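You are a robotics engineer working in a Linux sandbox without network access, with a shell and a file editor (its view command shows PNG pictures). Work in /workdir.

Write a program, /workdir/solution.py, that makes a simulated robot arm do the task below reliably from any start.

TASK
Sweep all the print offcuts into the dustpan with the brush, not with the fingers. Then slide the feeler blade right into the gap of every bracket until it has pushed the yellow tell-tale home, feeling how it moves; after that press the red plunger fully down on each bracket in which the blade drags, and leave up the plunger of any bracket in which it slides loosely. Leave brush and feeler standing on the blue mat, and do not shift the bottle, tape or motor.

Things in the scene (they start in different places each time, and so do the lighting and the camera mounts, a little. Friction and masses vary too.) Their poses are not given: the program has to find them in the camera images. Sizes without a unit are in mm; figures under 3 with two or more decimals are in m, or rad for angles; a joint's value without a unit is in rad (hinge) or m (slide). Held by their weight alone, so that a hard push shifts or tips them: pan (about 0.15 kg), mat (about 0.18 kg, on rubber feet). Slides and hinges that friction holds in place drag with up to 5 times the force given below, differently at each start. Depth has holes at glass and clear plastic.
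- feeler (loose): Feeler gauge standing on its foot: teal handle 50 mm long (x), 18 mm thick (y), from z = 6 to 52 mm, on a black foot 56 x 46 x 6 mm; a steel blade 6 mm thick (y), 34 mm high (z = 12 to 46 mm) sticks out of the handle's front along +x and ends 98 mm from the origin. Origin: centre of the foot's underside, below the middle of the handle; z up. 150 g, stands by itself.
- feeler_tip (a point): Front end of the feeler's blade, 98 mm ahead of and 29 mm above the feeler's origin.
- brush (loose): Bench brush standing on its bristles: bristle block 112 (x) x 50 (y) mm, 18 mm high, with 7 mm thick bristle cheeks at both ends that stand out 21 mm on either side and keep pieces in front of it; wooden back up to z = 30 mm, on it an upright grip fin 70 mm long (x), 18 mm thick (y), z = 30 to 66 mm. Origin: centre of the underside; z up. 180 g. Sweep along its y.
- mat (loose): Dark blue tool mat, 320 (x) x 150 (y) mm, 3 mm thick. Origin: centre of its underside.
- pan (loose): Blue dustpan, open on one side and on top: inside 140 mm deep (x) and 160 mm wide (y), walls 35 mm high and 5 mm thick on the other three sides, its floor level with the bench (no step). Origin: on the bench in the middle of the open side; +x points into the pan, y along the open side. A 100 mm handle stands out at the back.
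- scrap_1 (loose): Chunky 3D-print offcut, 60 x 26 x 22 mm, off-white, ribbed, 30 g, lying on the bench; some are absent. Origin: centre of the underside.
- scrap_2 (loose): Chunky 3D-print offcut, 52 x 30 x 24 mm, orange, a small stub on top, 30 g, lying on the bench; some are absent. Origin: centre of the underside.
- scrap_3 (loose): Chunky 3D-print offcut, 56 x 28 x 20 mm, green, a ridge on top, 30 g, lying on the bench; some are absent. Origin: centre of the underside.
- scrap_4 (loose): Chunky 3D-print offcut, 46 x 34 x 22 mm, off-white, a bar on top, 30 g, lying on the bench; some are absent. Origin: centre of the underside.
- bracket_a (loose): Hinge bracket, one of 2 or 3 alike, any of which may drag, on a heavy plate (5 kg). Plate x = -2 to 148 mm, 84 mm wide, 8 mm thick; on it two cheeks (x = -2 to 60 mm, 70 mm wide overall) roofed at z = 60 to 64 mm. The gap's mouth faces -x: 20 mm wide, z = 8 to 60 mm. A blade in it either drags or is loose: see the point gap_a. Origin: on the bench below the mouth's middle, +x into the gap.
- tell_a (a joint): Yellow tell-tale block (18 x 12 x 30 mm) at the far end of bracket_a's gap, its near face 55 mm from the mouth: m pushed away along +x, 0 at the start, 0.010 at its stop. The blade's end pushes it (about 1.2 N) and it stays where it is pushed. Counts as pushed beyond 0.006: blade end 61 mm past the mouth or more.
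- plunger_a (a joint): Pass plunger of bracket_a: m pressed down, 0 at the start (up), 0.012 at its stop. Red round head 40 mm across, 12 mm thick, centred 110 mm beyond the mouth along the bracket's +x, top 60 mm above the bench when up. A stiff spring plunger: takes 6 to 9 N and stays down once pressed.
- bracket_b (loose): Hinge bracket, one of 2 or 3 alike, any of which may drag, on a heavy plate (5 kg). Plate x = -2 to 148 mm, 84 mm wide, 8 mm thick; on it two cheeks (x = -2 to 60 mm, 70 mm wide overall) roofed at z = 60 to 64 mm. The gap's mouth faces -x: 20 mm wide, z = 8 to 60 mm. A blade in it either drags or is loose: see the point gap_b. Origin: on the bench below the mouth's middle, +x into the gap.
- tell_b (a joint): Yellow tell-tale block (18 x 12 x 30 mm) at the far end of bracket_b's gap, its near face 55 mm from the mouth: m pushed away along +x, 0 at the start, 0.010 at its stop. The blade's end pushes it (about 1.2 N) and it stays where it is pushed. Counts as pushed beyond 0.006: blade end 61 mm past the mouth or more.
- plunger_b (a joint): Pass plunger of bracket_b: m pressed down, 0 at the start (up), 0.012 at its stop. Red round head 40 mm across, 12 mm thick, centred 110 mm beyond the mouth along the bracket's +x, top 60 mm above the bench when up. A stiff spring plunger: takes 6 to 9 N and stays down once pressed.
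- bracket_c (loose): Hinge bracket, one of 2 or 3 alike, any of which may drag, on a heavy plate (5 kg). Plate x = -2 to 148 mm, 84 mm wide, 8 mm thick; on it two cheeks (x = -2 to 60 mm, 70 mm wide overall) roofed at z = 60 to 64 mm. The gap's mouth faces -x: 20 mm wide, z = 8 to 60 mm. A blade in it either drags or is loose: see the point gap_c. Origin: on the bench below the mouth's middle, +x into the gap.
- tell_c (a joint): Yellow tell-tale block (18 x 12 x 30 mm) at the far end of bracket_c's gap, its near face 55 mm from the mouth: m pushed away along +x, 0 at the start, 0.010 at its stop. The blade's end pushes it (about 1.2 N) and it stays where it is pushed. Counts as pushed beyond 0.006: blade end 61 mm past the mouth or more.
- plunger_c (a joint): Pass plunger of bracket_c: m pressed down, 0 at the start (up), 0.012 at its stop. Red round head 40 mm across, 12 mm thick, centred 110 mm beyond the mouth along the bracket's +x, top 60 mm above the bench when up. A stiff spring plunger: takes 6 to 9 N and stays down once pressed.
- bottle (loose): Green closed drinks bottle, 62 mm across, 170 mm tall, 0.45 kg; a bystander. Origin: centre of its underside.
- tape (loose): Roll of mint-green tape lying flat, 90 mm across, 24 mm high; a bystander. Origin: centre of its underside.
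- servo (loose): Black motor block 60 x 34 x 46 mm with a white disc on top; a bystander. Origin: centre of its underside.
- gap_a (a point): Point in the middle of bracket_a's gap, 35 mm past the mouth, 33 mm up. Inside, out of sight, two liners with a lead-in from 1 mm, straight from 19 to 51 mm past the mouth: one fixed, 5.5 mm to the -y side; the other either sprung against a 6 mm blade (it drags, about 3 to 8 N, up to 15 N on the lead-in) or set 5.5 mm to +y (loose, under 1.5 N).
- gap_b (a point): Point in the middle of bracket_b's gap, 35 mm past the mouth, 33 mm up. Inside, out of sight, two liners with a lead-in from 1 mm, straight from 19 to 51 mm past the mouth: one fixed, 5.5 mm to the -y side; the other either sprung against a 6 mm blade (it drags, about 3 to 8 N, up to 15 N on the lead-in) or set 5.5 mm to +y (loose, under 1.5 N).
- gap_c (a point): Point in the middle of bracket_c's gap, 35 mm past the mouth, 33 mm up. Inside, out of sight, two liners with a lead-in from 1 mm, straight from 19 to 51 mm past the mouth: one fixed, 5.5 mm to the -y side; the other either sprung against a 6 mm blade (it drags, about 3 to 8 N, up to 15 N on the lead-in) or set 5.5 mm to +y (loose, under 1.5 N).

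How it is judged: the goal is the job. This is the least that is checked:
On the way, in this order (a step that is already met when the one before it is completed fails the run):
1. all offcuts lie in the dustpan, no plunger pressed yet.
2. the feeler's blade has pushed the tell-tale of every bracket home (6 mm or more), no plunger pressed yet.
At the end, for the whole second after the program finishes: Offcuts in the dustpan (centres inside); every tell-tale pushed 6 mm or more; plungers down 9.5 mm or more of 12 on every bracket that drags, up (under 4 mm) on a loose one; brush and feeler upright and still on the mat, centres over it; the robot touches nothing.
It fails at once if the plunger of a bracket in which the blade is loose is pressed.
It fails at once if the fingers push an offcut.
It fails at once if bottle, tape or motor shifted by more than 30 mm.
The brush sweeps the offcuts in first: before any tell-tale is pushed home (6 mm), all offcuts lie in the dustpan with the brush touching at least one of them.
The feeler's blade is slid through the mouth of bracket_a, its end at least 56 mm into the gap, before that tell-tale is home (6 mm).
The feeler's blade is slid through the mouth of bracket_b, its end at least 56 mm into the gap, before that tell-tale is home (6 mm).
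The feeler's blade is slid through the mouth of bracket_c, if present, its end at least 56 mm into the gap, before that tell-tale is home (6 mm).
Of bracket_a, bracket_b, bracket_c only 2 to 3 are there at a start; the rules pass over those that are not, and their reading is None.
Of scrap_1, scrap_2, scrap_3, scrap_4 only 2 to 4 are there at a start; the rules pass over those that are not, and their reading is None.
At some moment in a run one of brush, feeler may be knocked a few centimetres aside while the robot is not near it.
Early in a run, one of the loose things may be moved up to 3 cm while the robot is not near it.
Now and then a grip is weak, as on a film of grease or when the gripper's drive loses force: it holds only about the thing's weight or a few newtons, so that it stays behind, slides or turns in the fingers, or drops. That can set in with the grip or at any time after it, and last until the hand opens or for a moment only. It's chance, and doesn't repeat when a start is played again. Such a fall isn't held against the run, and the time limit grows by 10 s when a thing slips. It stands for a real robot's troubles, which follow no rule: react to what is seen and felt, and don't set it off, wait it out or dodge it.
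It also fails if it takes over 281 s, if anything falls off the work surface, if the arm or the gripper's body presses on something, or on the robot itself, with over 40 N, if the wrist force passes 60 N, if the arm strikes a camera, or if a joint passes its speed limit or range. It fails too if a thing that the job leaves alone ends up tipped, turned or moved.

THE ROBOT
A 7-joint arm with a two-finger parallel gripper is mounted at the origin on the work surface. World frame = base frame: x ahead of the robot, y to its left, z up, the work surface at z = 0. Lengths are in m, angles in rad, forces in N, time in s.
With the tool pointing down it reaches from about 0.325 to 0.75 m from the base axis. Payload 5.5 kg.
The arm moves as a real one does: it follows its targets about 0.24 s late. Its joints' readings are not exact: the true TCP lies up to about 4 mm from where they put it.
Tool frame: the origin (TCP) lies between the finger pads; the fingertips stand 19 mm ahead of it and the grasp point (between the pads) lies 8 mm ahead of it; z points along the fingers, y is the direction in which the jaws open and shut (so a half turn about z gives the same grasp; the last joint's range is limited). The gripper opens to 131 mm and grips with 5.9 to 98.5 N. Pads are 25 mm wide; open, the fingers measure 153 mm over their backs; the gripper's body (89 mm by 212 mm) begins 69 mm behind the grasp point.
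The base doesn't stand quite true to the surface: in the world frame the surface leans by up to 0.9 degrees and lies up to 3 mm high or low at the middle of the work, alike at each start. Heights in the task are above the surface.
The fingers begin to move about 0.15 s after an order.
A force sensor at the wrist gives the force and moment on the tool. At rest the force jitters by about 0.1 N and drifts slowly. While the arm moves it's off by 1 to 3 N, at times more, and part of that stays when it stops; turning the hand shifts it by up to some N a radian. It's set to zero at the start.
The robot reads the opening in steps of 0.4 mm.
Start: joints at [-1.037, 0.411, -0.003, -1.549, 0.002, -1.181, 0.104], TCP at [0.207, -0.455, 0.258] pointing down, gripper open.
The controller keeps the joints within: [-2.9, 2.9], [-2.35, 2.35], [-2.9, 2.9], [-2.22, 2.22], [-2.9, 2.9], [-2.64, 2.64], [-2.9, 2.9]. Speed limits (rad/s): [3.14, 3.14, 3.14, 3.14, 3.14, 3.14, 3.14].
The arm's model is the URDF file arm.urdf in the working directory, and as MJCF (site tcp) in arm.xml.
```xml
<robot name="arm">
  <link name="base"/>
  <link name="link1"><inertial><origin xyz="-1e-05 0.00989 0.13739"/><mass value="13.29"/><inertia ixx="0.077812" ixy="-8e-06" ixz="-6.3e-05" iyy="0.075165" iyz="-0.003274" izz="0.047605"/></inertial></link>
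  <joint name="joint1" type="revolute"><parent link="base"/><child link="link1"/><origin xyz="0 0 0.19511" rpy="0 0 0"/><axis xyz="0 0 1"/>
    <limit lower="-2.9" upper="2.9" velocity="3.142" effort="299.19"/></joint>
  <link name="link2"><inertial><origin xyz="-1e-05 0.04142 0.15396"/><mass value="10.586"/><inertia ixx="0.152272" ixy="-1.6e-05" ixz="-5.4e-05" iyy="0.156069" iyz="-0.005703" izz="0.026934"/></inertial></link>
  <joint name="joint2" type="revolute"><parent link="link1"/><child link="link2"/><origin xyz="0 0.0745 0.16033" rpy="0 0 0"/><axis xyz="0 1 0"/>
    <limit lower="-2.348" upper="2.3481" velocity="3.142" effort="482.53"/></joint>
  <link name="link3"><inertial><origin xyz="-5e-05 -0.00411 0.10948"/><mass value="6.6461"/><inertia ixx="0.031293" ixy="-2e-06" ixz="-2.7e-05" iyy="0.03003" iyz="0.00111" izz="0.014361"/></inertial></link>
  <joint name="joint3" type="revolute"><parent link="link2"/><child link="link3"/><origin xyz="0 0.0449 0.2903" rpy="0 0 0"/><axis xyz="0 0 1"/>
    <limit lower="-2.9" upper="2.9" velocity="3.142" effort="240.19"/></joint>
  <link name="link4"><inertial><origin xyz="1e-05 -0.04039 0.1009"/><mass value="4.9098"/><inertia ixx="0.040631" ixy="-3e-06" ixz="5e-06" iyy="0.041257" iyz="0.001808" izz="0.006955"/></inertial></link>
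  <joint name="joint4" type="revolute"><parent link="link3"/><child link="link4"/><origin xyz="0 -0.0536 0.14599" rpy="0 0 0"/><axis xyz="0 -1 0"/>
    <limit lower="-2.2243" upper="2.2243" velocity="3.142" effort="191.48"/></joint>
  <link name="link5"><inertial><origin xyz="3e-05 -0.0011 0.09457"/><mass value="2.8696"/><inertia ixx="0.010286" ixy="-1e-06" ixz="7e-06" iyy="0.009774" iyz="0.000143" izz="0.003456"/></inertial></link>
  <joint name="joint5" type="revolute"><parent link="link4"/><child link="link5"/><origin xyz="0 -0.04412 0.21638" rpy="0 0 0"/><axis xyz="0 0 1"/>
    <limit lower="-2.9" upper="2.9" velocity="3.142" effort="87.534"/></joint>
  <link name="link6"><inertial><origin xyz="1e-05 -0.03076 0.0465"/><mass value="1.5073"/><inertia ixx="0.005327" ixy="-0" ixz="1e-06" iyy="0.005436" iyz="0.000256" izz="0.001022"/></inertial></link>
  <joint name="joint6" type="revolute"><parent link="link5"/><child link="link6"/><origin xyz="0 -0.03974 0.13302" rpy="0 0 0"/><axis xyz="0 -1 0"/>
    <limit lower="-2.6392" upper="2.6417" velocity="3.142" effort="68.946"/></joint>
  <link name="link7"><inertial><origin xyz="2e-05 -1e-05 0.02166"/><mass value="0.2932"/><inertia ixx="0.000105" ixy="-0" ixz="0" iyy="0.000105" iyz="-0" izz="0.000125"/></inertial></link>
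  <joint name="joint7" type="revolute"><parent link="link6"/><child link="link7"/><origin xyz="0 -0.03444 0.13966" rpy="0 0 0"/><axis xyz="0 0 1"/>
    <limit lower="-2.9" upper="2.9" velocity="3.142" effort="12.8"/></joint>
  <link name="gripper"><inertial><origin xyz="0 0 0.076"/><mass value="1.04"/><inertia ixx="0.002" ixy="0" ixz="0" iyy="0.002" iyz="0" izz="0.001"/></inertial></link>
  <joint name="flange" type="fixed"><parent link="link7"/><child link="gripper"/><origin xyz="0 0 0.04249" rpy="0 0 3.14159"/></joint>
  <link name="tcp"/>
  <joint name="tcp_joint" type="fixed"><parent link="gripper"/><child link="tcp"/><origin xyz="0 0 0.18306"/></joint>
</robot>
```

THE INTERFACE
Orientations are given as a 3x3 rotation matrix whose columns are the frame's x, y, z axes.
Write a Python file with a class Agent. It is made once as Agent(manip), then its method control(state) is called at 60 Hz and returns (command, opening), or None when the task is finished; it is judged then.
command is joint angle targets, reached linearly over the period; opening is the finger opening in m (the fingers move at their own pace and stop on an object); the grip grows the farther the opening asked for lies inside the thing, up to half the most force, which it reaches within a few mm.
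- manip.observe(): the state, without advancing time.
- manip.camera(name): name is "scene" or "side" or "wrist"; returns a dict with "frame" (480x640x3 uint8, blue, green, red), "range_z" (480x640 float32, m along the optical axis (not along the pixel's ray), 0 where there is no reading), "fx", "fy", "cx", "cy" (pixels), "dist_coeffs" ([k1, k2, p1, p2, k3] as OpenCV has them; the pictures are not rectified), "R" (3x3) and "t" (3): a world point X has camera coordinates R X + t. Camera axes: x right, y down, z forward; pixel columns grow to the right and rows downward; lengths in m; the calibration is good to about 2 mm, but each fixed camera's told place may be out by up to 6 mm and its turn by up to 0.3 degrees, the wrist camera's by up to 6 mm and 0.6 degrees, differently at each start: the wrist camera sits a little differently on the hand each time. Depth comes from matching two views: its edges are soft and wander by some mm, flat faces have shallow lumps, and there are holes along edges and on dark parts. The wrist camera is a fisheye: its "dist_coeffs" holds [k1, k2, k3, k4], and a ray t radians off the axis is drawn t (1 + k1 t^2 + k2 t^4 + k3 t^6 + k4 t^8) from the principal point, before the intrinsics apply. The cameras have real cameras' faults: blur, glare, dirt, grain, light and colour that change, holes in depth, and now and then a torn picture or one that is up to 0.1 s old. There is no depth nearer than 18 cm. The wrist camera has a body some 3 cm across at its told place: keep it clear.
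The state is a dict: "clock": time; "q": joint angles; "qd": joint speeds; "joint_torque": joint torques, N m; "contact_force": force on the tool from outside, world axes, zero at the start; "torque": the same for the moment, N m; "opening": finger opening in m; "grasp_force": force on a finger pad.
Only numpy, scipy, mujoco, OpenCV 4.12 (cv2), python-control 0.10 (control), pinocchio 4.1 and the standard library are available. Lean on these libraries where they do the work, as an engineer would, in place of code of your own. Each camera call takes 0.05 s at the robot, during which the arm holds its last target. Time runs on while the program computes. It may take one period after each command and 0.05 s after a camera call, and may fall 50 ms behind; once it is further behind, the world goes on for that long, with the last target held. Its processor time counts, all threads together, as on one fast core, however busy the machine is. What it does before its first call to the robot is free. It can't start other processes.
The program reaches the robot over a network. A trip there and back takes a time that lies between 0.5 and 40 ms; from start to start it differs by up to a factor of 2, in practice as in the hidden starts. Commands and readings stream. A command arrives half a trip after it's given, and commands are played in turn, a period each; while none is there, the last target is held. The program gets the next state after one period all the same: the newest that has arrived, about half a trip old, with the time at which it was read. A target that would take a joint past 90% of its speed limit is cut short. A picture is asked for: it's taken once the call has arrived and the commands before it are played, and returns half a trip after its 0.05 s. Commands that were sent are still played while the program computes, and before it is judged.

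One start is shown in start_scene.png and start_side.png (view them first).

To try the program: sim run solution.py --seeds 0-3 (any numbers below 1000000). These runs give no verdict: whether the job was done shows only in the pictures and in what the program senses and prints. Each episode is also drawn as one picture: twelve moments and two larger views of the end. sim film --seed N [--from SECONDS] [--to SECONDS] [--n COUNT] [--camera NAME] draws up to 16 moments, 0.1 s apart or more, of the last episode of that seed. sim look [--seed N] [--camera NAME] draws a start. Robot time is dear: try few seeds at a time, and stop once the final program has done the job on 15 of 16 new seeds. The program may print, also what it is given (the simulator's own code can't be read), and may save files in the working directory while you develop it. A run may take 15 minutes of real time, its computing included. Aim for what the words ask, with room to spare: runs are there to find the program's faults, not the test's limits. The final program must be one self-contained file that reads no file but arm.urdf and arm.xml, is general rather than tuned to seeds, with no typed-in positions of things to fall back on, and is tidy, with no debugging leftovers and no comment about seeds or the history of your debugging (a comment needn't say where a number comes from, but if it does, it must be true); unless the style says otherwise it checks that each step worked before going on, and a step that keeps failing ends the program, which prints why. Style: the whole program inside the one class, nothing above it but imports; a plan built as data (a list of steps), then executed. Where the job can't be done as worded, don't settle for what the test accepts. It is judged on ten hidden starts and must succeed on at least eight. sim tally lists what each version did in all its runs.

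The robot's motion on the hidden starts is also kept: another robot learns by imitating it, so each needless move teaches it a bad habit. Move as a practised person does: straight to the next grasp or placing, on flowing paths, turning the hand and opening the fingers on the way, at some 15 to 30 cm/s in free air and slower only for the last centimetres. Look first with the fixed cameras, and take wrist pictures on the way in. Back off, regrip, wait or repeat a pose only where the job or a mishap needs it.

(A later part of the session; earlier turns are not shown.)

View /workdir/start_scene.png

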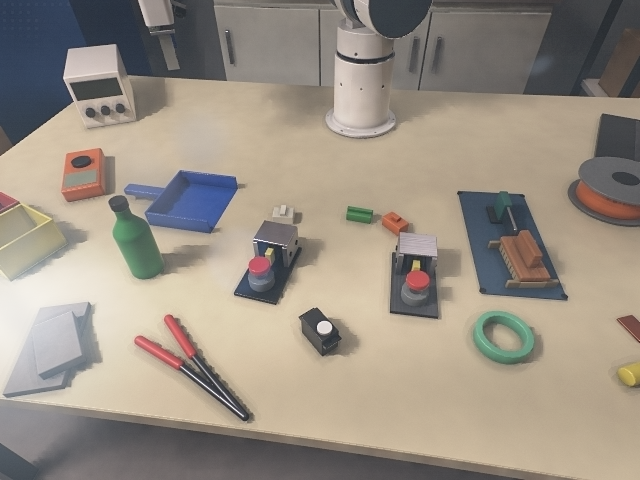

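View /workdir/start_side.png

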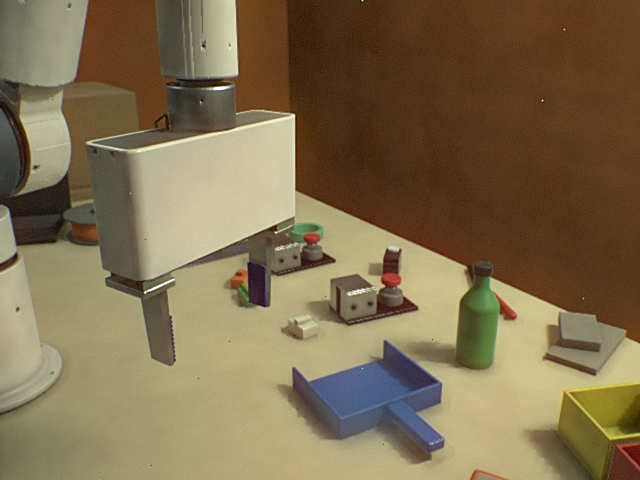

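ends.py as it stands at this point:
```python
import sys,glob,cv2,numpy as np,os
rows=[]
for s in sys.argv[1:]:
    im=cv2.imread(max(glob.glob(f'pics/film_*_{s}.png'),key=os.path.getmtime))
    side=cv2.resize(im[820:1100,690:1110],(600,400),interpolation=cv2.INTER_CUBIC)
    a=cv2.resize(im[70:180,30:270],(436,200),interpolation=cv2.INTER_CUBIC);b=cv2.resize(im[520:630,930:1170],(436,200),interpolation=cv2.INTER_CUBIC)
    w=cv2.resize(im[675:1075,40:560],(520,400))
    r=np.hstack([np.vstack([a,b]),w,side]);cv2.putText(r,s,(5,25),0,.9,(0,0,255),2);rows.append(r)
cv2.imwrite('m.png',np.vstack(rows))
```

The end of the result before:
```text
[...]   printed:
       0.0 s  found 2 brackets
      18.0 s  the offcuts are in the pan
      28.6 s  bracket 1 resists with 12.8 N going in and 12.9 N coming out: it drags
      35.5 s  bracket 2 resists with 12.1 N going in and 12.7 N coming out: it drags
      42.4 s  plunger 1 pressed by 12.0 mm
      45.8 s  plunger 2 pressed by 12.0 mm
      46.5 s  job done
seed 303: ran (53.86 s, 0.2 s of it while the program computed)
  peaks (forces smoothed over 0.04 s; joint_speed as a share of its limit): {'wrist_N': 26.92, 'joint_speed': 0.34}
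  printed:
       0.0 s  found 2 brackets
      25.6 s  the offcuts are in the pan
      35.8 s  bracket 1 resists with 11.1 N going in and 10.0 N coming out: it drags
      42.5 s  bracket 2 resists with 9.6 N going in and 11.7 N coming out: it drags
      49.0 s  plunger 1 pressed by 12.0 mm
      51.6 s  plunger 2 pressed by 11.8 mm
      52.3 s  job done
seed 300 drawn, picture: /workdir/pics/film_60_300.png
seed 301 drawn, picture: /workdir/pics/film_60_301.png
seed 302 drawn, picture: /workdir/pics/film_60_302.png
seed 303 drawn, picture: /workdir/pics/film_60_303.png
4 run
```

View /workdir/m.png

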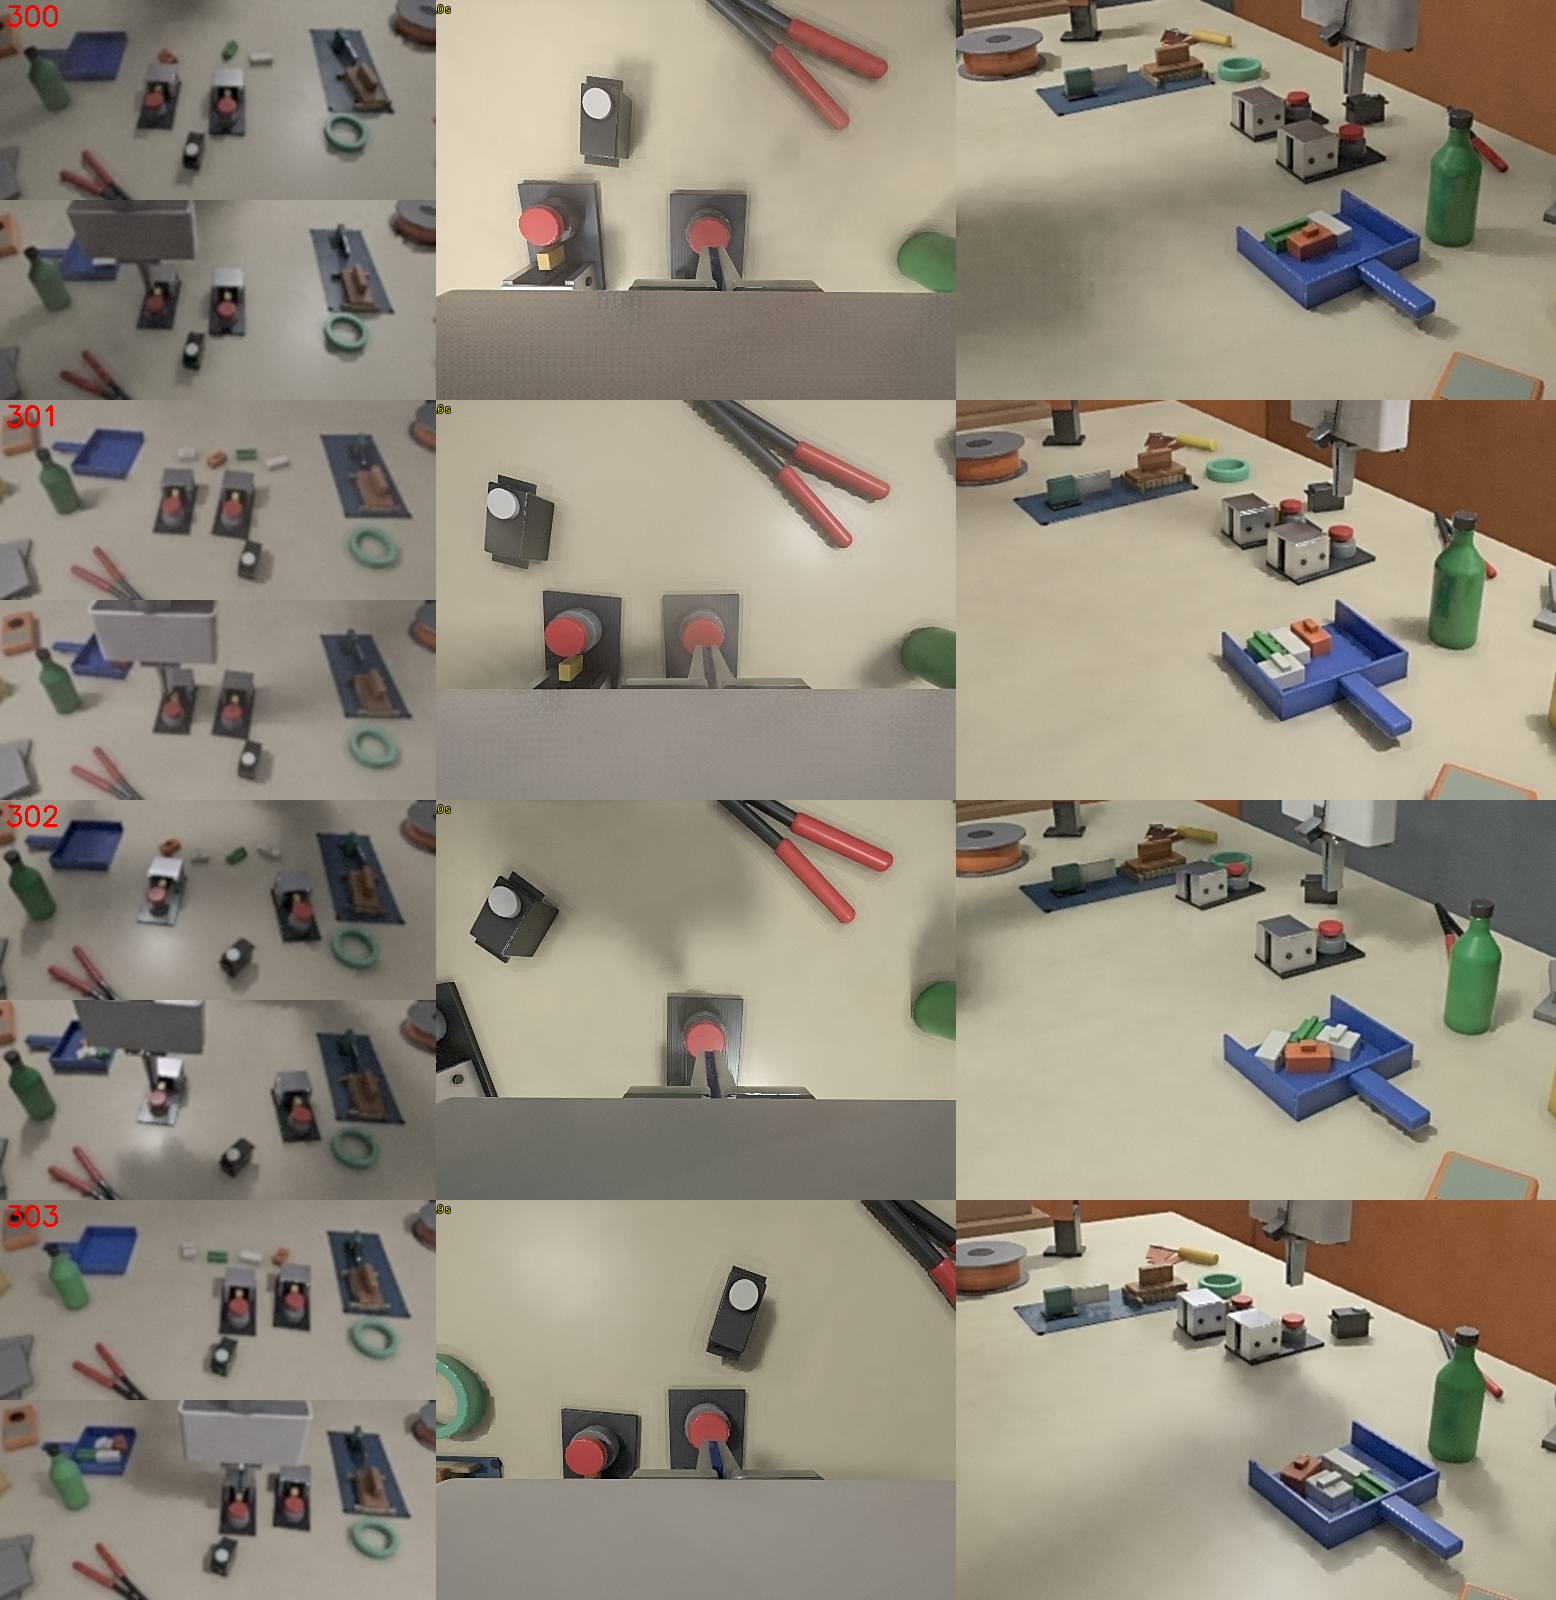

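```bash
cd /workdir && sim run solution.py --seeds 304-307 && python3 ends.py 304 305 306 307
```

View /workdir/m.png

```text
seed 304: ran (51.61 s, 0.14 s of it while the program computed)
  peaks (forces smoothed over 0.04 s; joint_speed as a share of its limit): {'wrist_N': 27.01, 'joint_speed': 0.29}
  printed:
       0.0 s  found 3 brackets
      17.6 s  the offcuts are in the pan
      27.9 s  bracket 1 resists with 10.1 N going in and 8.8 N coming out: it drags
      34.3 s  bracket 2 resists with 9.9 N going in and 11.0 N coming out: it drags
      40.1 s  bracket 3 resists with -0.0 N going in and 0.1 N coming out: it is loose
      46.9 s  plunger 1 pressed by 11.8 mm
      49.4 s  plunger 2 pressed by 11.8 mm
      50.1 s  job done
seed 305: ran (46.48 s, 0.16 s of it while the program computed)
  peaks (forces smoothed over 0.04 s; joint_speed as a share of its limit): {'wrist_N': 27.7, 'joint_speed': 0.29}
  printed:
       0.0 s  found 2 brackets
      17.4 s  the offcuts are in the pan
      27.2 s  bracket 1 resists with 12.4 N going in and 11.0 N coming out: it drags
      34.3 s  bracket 2 resists with 10.4 N going in and 11.5 N coming out: it drags
      41.1 s  plunger 1 pressed by 11.9 mm
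      44.3 s  plunger 2 pressed by 11.9 mm
      44.9 s  job done
seed 306: ran (48.83 s, 0.2 s of it while the program computed)
  peaks (forces smoothed over 0.04 s; joint_speed as a share of its limit): {'wrist_N': 27.52, 'joint_speed': 0.28}
  printed:
       0.0 s  found 2 brackets
      21.1 s  the offcuts are in the pan
      31.2 s  bracket 1 resists with 8.7 N going in and 8.3 N coming out: it drags
      37.5 s  bracket 2 resists with 8.5 N going in and 9.5 N coming out: it drags
      43.9 s  plunger 1 pressed by 11.9 mm
      46.6 s  plunger 2 pressed by 11.7 mm
      47.3 s  job done
seed 307: ran (46.8 s, 0.22 s of it while the program computed)
  peaks (forces smoothed over 0.04 s; joint_speed as a share of its limit): {'wrist_N': 26.84, 'joint_speed': 0.3}
  printed:
       0.0 s  found 2 brackets
      17.9 s  the offcuts are in the pan
      27.9 s  bracket 1 resists with 8.6 N going in and 9.3 N coming out: it drags
      34.6 s  bracket 2 resists with 7.7 N going in and 8.5 N coming out: it drags
      41.5 s  plunger 1 pressed by 11.8 mm
      44.6 s  plunger 2 pressed by 11.9 mm
      45.3 s  job done
seed 304 drawn, picture: /workdir/pics/film_64_304.png
seed 305 drawn, picture: /workdir/pics/film_64_305.png
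seed 306 drawn, picture: /workdir/pics/film_64_306.png
seed 307 drawn, picture: /workdir/pics/film_64_307.png
4 run
```

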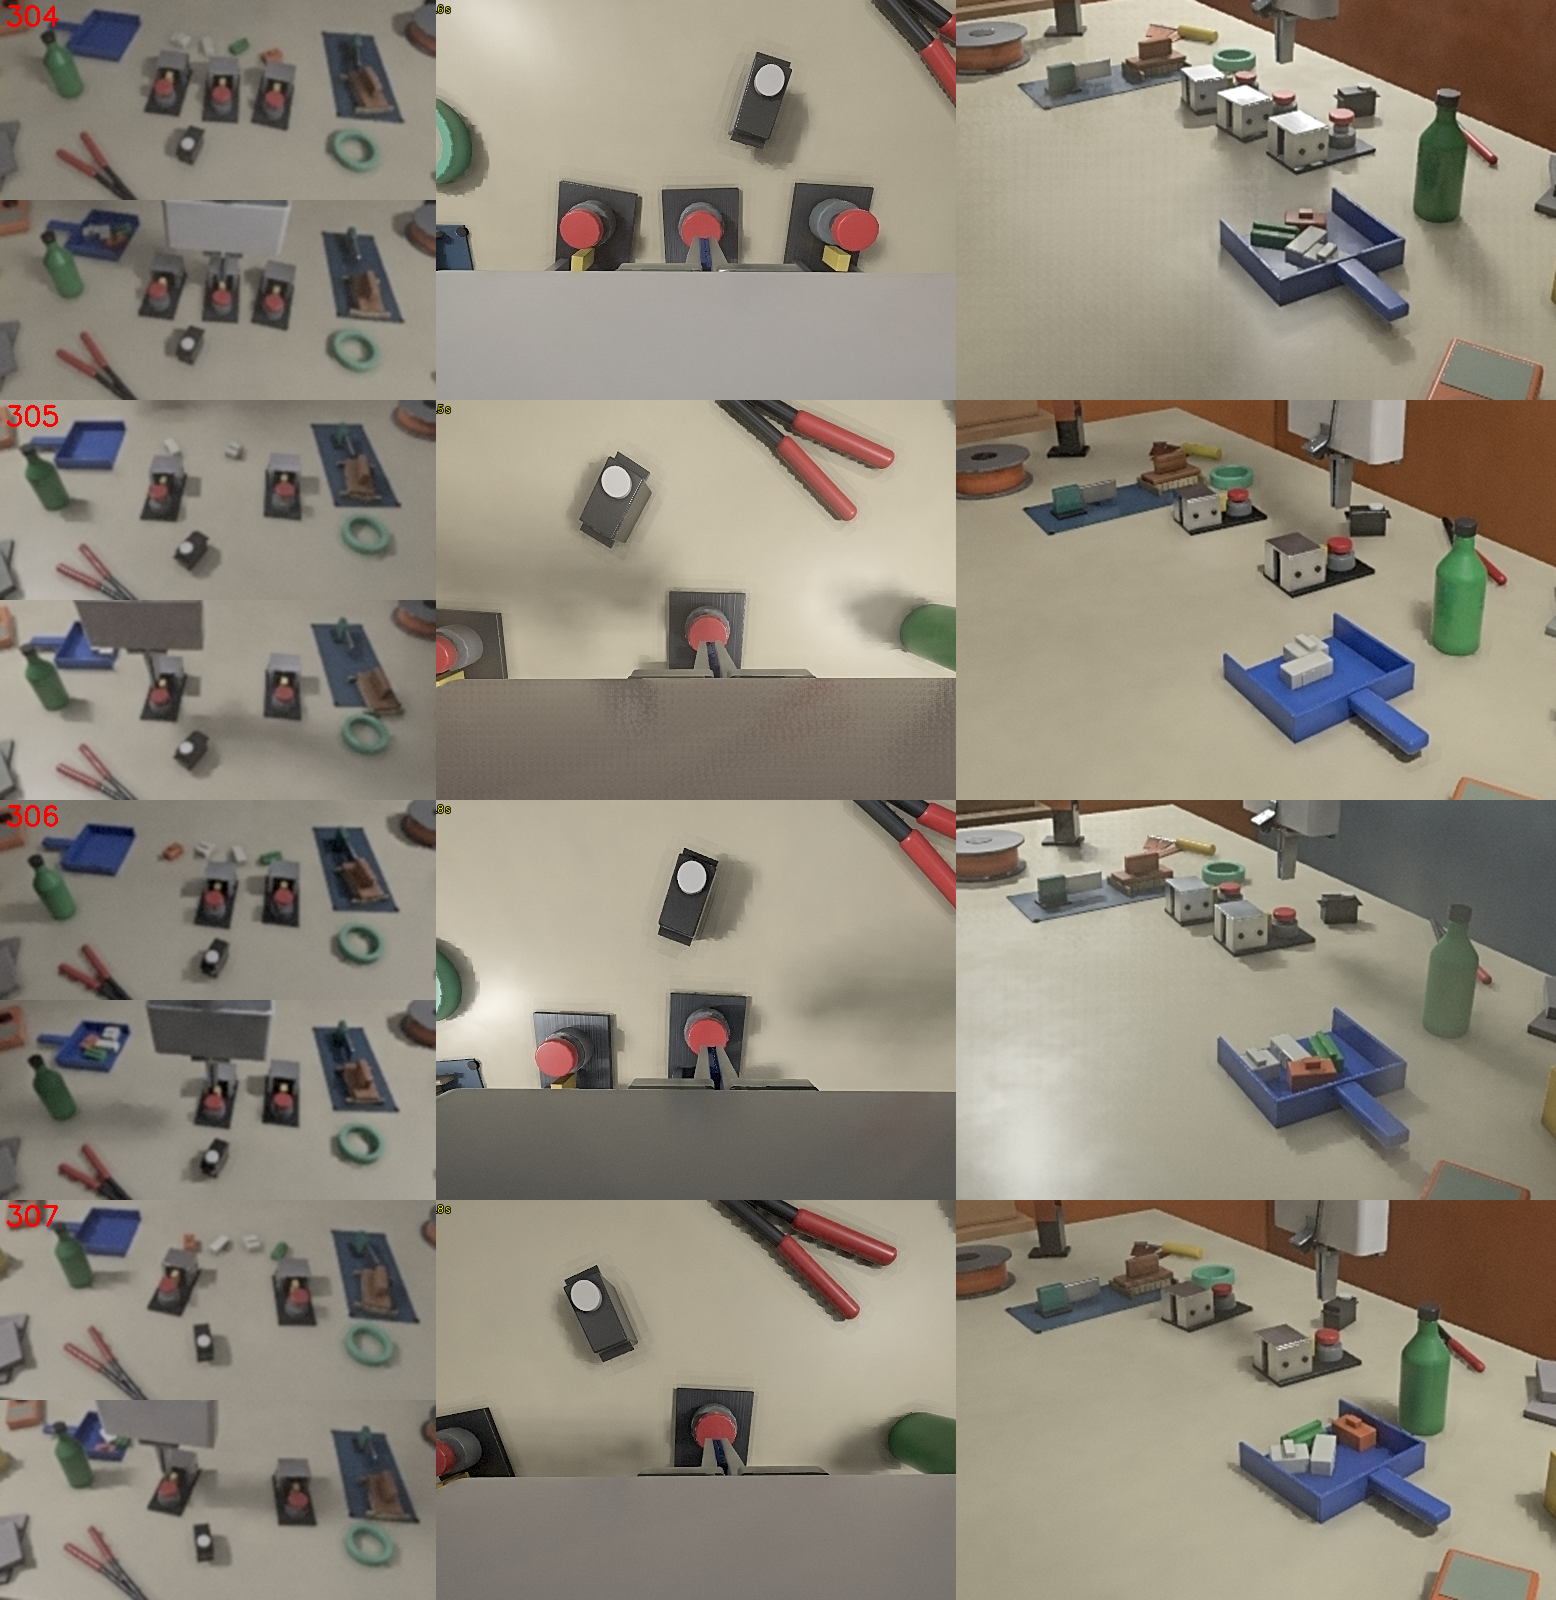

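```bash
cd /workdir && sim run solution.py --seeds 308-311 && python3 ends.py 308 309 310 311
```

View /workdir/m.png

```text
seed 308: ran (47.68 s, 0.12 s of it while the program computed)
  peaks (forces smoothed over 0.04 s; joint_speed as a share of its limit): {'wrist_N': 26.44, 'joint_speed': 0.3}
  printed:
       0.0 s  found 2 brackets
      18.0 s  the offcuts are in the pan
      29.0 s  bracket 1 resists with 11.8 N going in and 13.6 N coming out: it drags
      35.4 s  bracket 2 resists with 12.1 N going in and 13.2 N coming out: it drags
      42.8 s  plunger 1 pressed by 11.9 mm
      45.5 s  plunger 2 pressed by 11.9 mm
      46.1 s  job done
seed 309: ran (55.29 s, 0.12 s of it while the program computed)
  peaks (forces smoothed over 0.04 s; joint_speed as a share of its limit): {'wrist_N': 25.47, 'joint_speed': 0.28}
  printed:
       0.0 s  found 3 brackets
      17.4 s  the offcuts are in the pan
      28.1 s  bracket 1 resists with 8.7 N going in and 9.3 N coming out: it drags
      34.3 s  bracket 2 resists with 8.3 N going in and 10.1 N coming out: it drags
      40.4 s  bracket 3 resists with 8.5 N going in and 8.5 N coming out: it drags
      47.7 s  plunger 1 pressed by 11.9 mm
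      50.3 s  plunger 2 pressed by 11.9 mm
      53.1 s  plunger 3 pressed by 11.8 mm
      53.8 s  job done
seed 310: ran (52.1 s, 0.14 s of it while the program computed)
  peaks (forces smoothed over 0.04 s; joint_speed as a share of its limit): {'wrist_N': 27.69, 'joint_speed': 0.3}
  printed:
       0.0 s  found 3 brackets
      18.3 s  the offcuts are in the pan
      28.5 s  bracket 1 resists with 9.5 N going in and 8.8 N coming out: it drags
      34.5 s  bracket 2 resists with 9.1 N going in and 9.7 N coming out: it drags
      40.2 s  bracket 3 resists with 0.0 N going in and 0.2 N coming out: it is loose
      47.3 s  plunger 1 pressed by 11.9 mm
      49.8 s  plunger 2 pressed by 11.9 mm
      50.5 s  job done
seed 311: ran (51.93 s, 0.13 s of it while the program computed)
  peaks (forces smoothed over 0.04 s; joint_speed as a share of its limit): {'wrist_N': 26.35, 'joint_speed': 0.29}
  printed:
       0.0 s  found 3 brackets
      17.6 s  the offcuts are in the pan
      27.6 s  bracket 1 resists with -0.1 N going in and 0.5 N coming out: it is loose
      33.9 s  bracket 2 resists with 8.7 N going in and 9.2 N coming out: it drags
      39.8 s  bracket 3 resists with 7.0 N going in and 10.4 N coming out: it drags
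      47.0 s  plunger 2 pressed by 11.9 mm
      49.7 s  plunger 3 pressed by 11.8 mm
      50.4 s  job done
seed 308 drawn, picture: /workdir/pics/film_68_308.png
seed 309 drawn, picture: /workdir/pics/film_68_309.png
seed 310 drawn, picture: /workdir/pics/film_68_310.png
seed 311 drawn, picture: /workdir/pics/film_68_311.png
4 run
```

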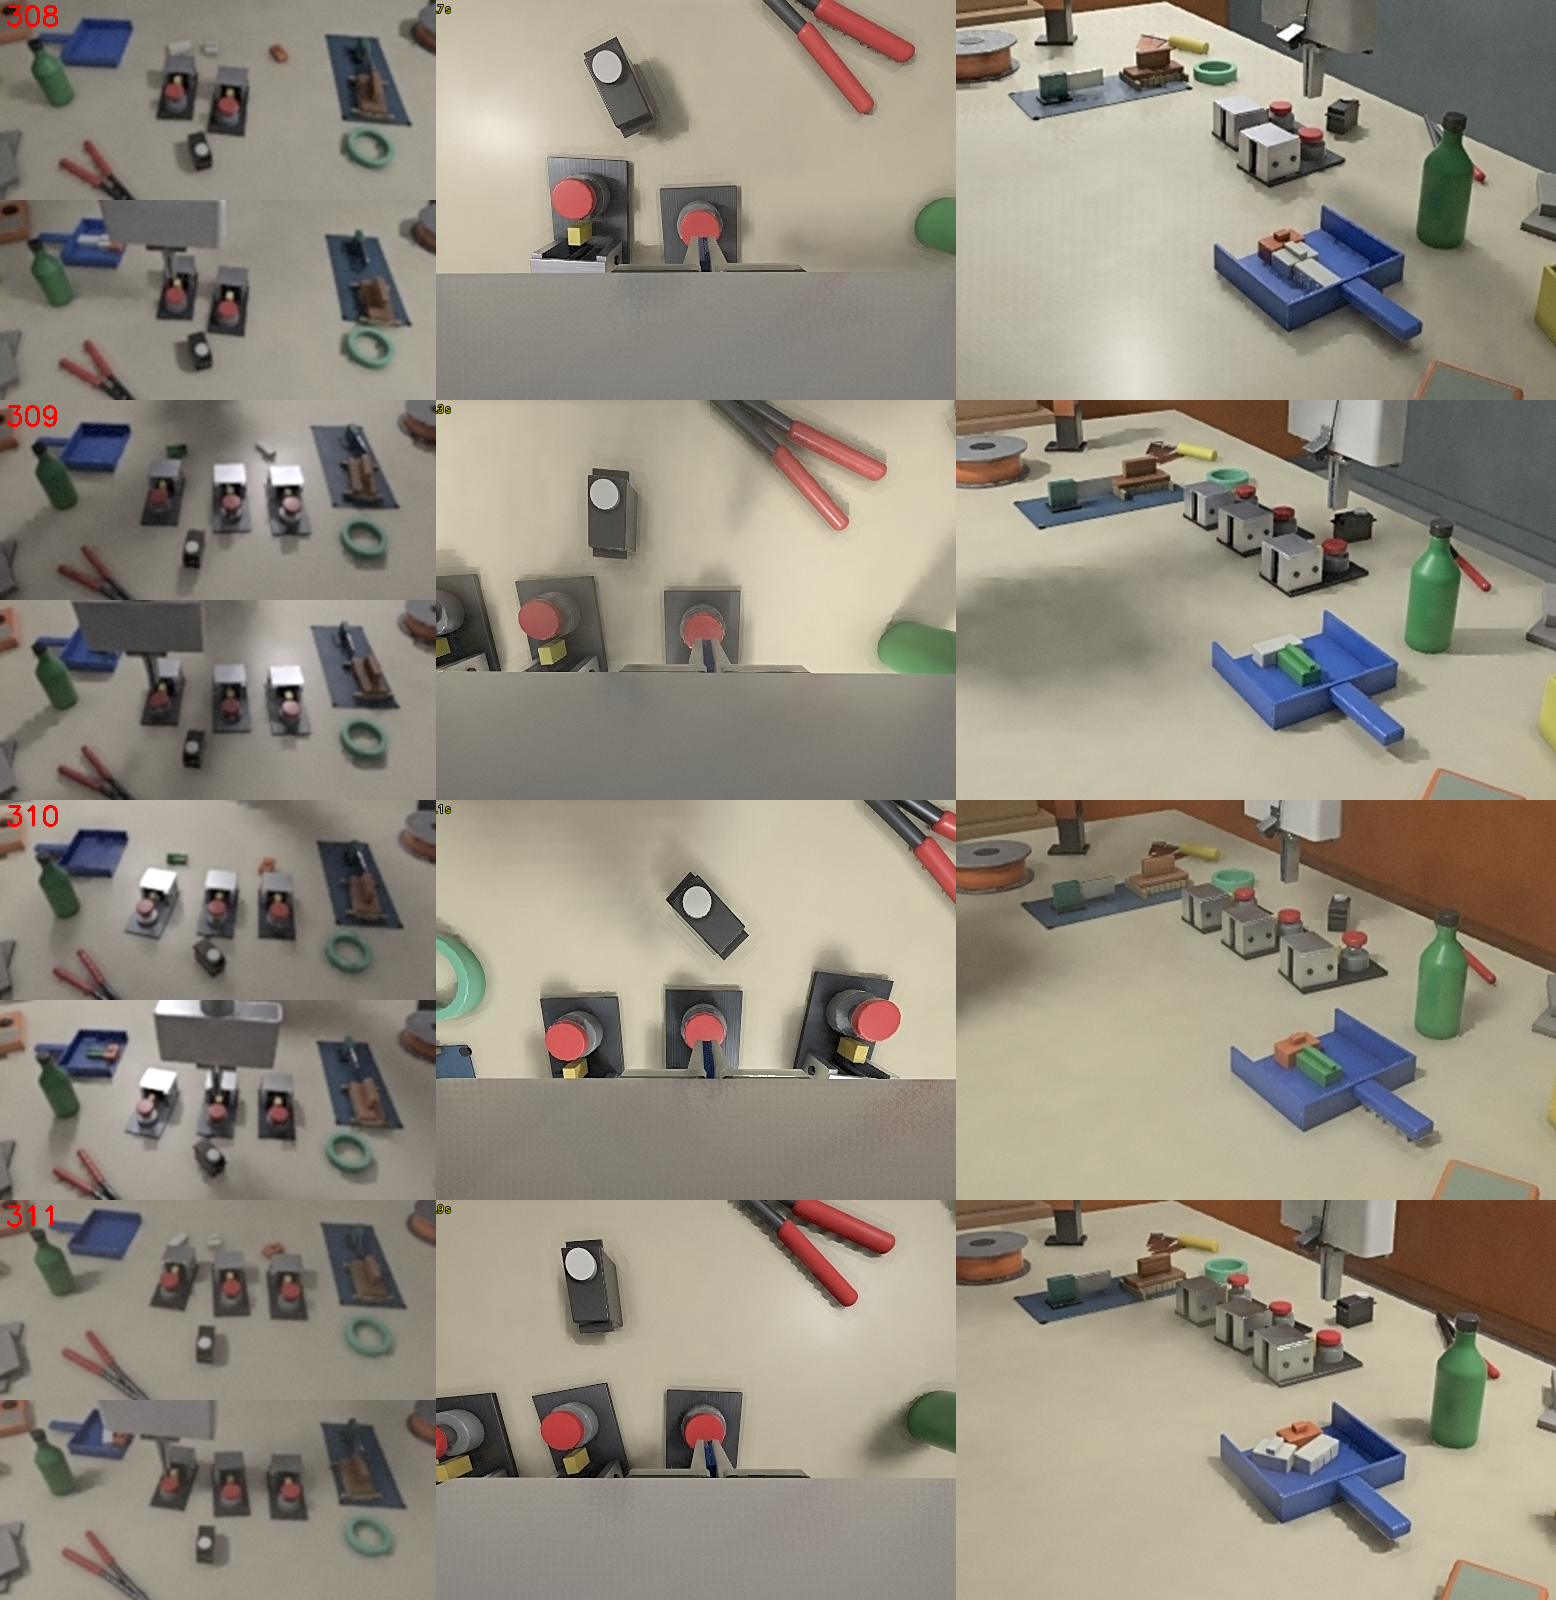

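```bash
cd /workdir && sim run solution.py --seeds 312-315 && python3 ends.py 312 313 314 315; sim tally | tail -8; md5sum solution.py; head -8 solution.py; grep -n -i "seed\|debug\|pickle\|open(" solution.py
```

View /workdir/m.png

```text
seed 312: ran (52.69 s, 0.16 s of it while the program computed)
  peaks (forces smoothed over 0.04 s; joint_speed as a share of its limit): {'wrist_N': 25.64, 'joint_speed': 0.28}
  printed:
       0.0 s  found 3 brackets
      17.7 s  the offcuts are in the pan
      28.2 s  bracket 1 resists with 8.7 N going in and 8.8 N coming out: it drags
      34.1 s  bracket 2 resists with -0.0 N going in and 0.1 N coming out: it is loose
      40.2 s  bracket 3 resists with 7.8 N going in and 8.9 N coming out: it drags
      47.2 s  plunger 1 pressed by 11.9 mm
      50.5 s  plunger 3 pressed by 12.0 mm
      51.2 s  job done
seed 313: ran (60.61 s, 0.15 s of it while the program computed)
  peaks (forces smoothed over 0.04 s; joint_speed as a share of its limit): {'wrist_N': 27.12, 'joint_speed': 0.36}
  printed:
       0.0 s  found 2 brackets
      30.7 s  the offcuts are in the pan
      41.7 s  bracket 1 resists with 11.0 N going in and 11.3 N coming out: it drags
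      48.2 s  bracket 2 resists with 10.9 N going in and 12.6 N coming out: it drags
      55.7 s  plunger 1 pressed by 11.9 mm
      58.3 s  plunger 2 pressed by 11.9 mm
      59.0 s  job done
seed 314: ran (44.13 s, 0.19 s of it while the program computed)
  peaks (forces smoothed over 0.04 s; joint_speed as a share of its limit): {'wrist_N': 25.48, 'joint_speed': 0.3}
  printed:
       0.0 s  found 2 brackets
      17.9 s  the offcuts are in the pan
      28.8 s  bracket 1 resists with 11.7 N going in and 14.2 N coming out: it drags
      34.7 s  bracket 2 resists with 0.2 N going in and 0.2 N coming out: it is loose
      42.0 s  plunger 1 pressed by 11.9 mm
      42.6 s  job done
seed 315: ran (51.85 s, 0.17 s of it while the program computed)
  peaks (forces smoothed over 0.04 s; joint_speed as a share of its limit): {'wrist_N': 25.05, 'joint_speed': 0.3}
  printed:
       0.0 s  found 3 brackets
       6.1 s  sweep: the grip on the brush went weak
      20.7 s  the offcuts are in the pan
      30.9 s  bracket 1 resists with 11.9 N going in and 11.9 N coming out: it drags
      36.9 s  bracket 2 resists with -0.2 N going in and 0.4 N coming out: it is loose
      42.7 s  bracket 3 resists with -0.3 N going in and 0.3 N coming out: it is loose
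      49.7 s  plunger 1 pressed by 11.9 mm
      50.3 s  job done
seed 312 drawn, picture: /workdir/pics/film_72_312.png
seed 313 drawn, picture: /workdir/pics/film_72_313.png
seed 314 drawn, picture: /workdir/pics/film_72_314.png
seed 315 drawn, picture: /workdir/pics/film_72_315.png
4 run
version 19, dev.py: 1 runs, on seeds 101; peak wrist force 26 N, highest fall 0 mm, largest shift of a thing to be left alone 0 mm
version 20, dev.py: 1 runs, on seeds 101; peak wrist force 26 N, highest fall 0 mm, largest shift of a thing to be left alone 0 mm
version 21, solution.py: 8 runs, on seeds 200-207; peak wrist force 50 N, highest fall 21 mm, largest shift of a thing to be left alone 0 mm
version 22, inj_204.py: 1 runs, on seeds 204; peak wrist force 8 N, highest fall 59 mm, largest shift of a thing to be left alone 0 mm
version 23, inj_204.py: 1 runs, on seeds 204; peak wrist force 10 N, highest fall 6 mm, largest shift of a thing to be left alone 0 mm
version 24, inj_204.py: 1 runs, on seeds 204; peak wrist force 26 N, highest fall 50 mm, largest shift of a thing to be left alone 0 mm
version 25, inj_204.py: 1 runs, on seeds 204; peak wrist force 11 N, highest fall 8 mm, largest shift of a thing to be left alone 0 mm
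version 26, solution.py as it stands: 16 runs, on seeds 300-315; peak wrist force 28 N, highest fall 3 mm, largest shift of a thing to be left alone 0 mm
70a4c6544f8013ba322bf0ca7cfbe25a  solution.py
from collections import deque
from types import SimpleNamespace

import cv2
import mujoco
import numpy as np
from scipy.spatial.transform import Rotation
```

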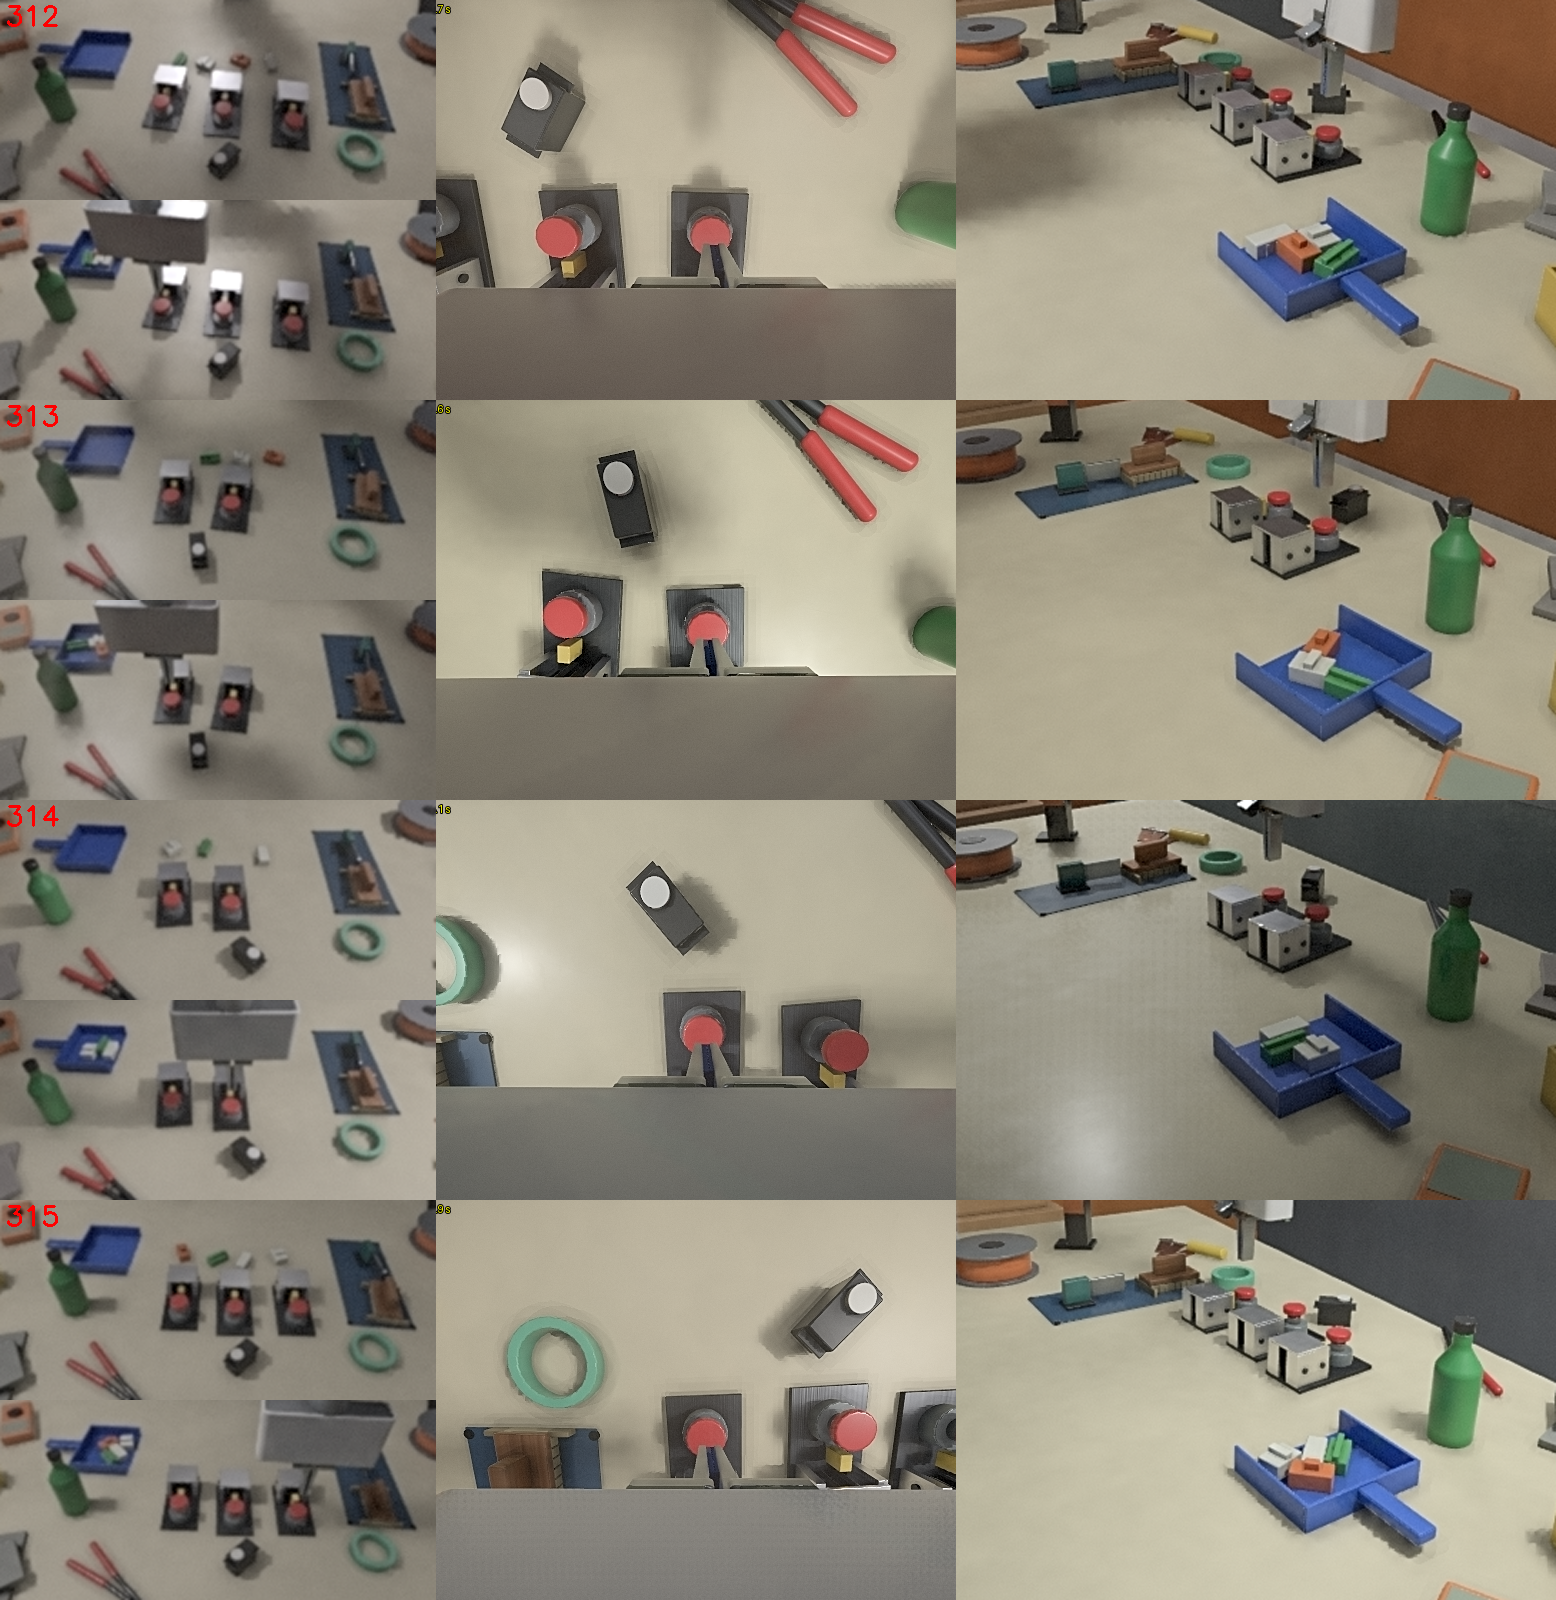

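```bash
cd /workdir && sim film --seed 313 --from 9 --to 28 --n 16 --camera side
```

```bash
cd /workdir && cp "$(ls -t pics/part_*_313.png | head -1)" m.png; sim tally | awk '{for(i=1;i<=NF;i++) if($i ~ /^runs,?$/) n+=$(i-1)} END{print n" runs in all"}'
```

View /workdir/m.png

```text
picture: /workdir/pics/part_11_313.png
```

```text
72 runs in all
```

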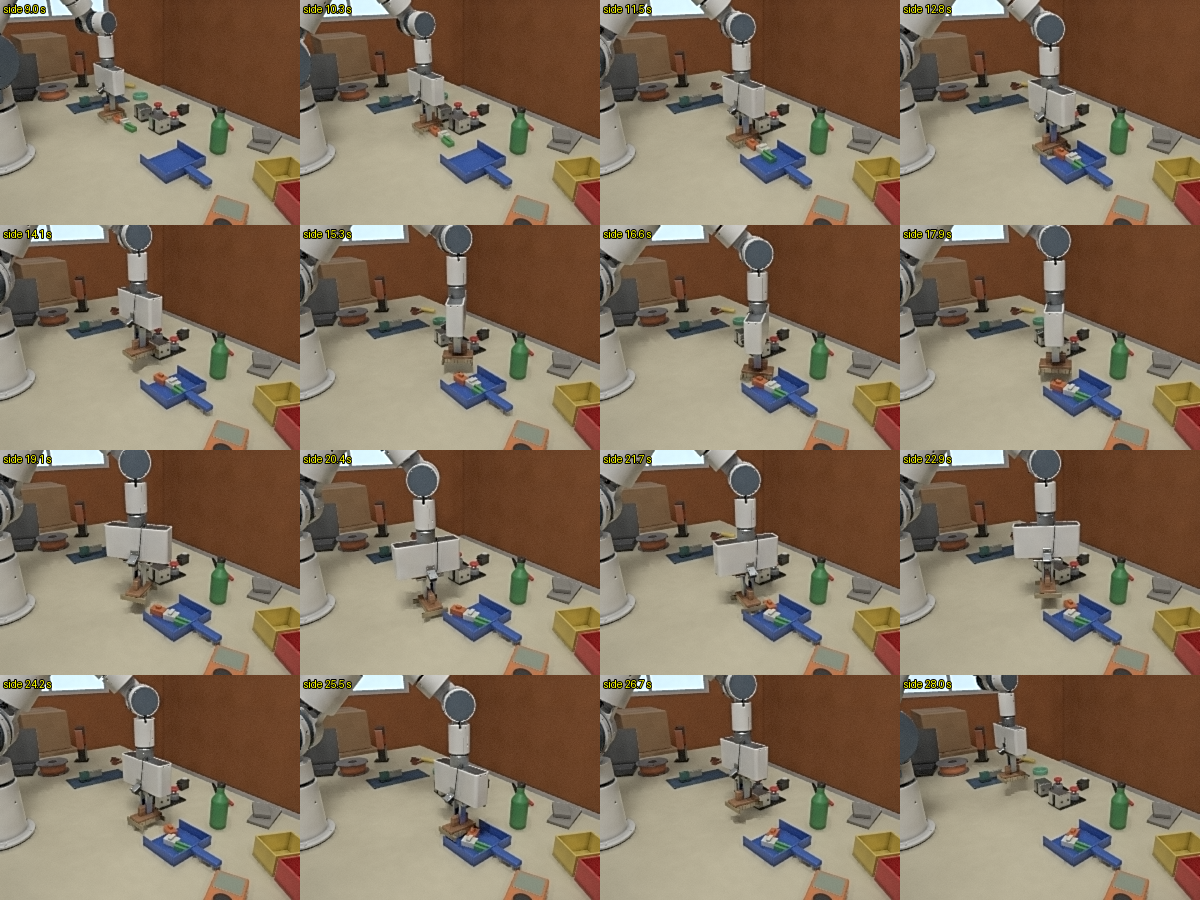

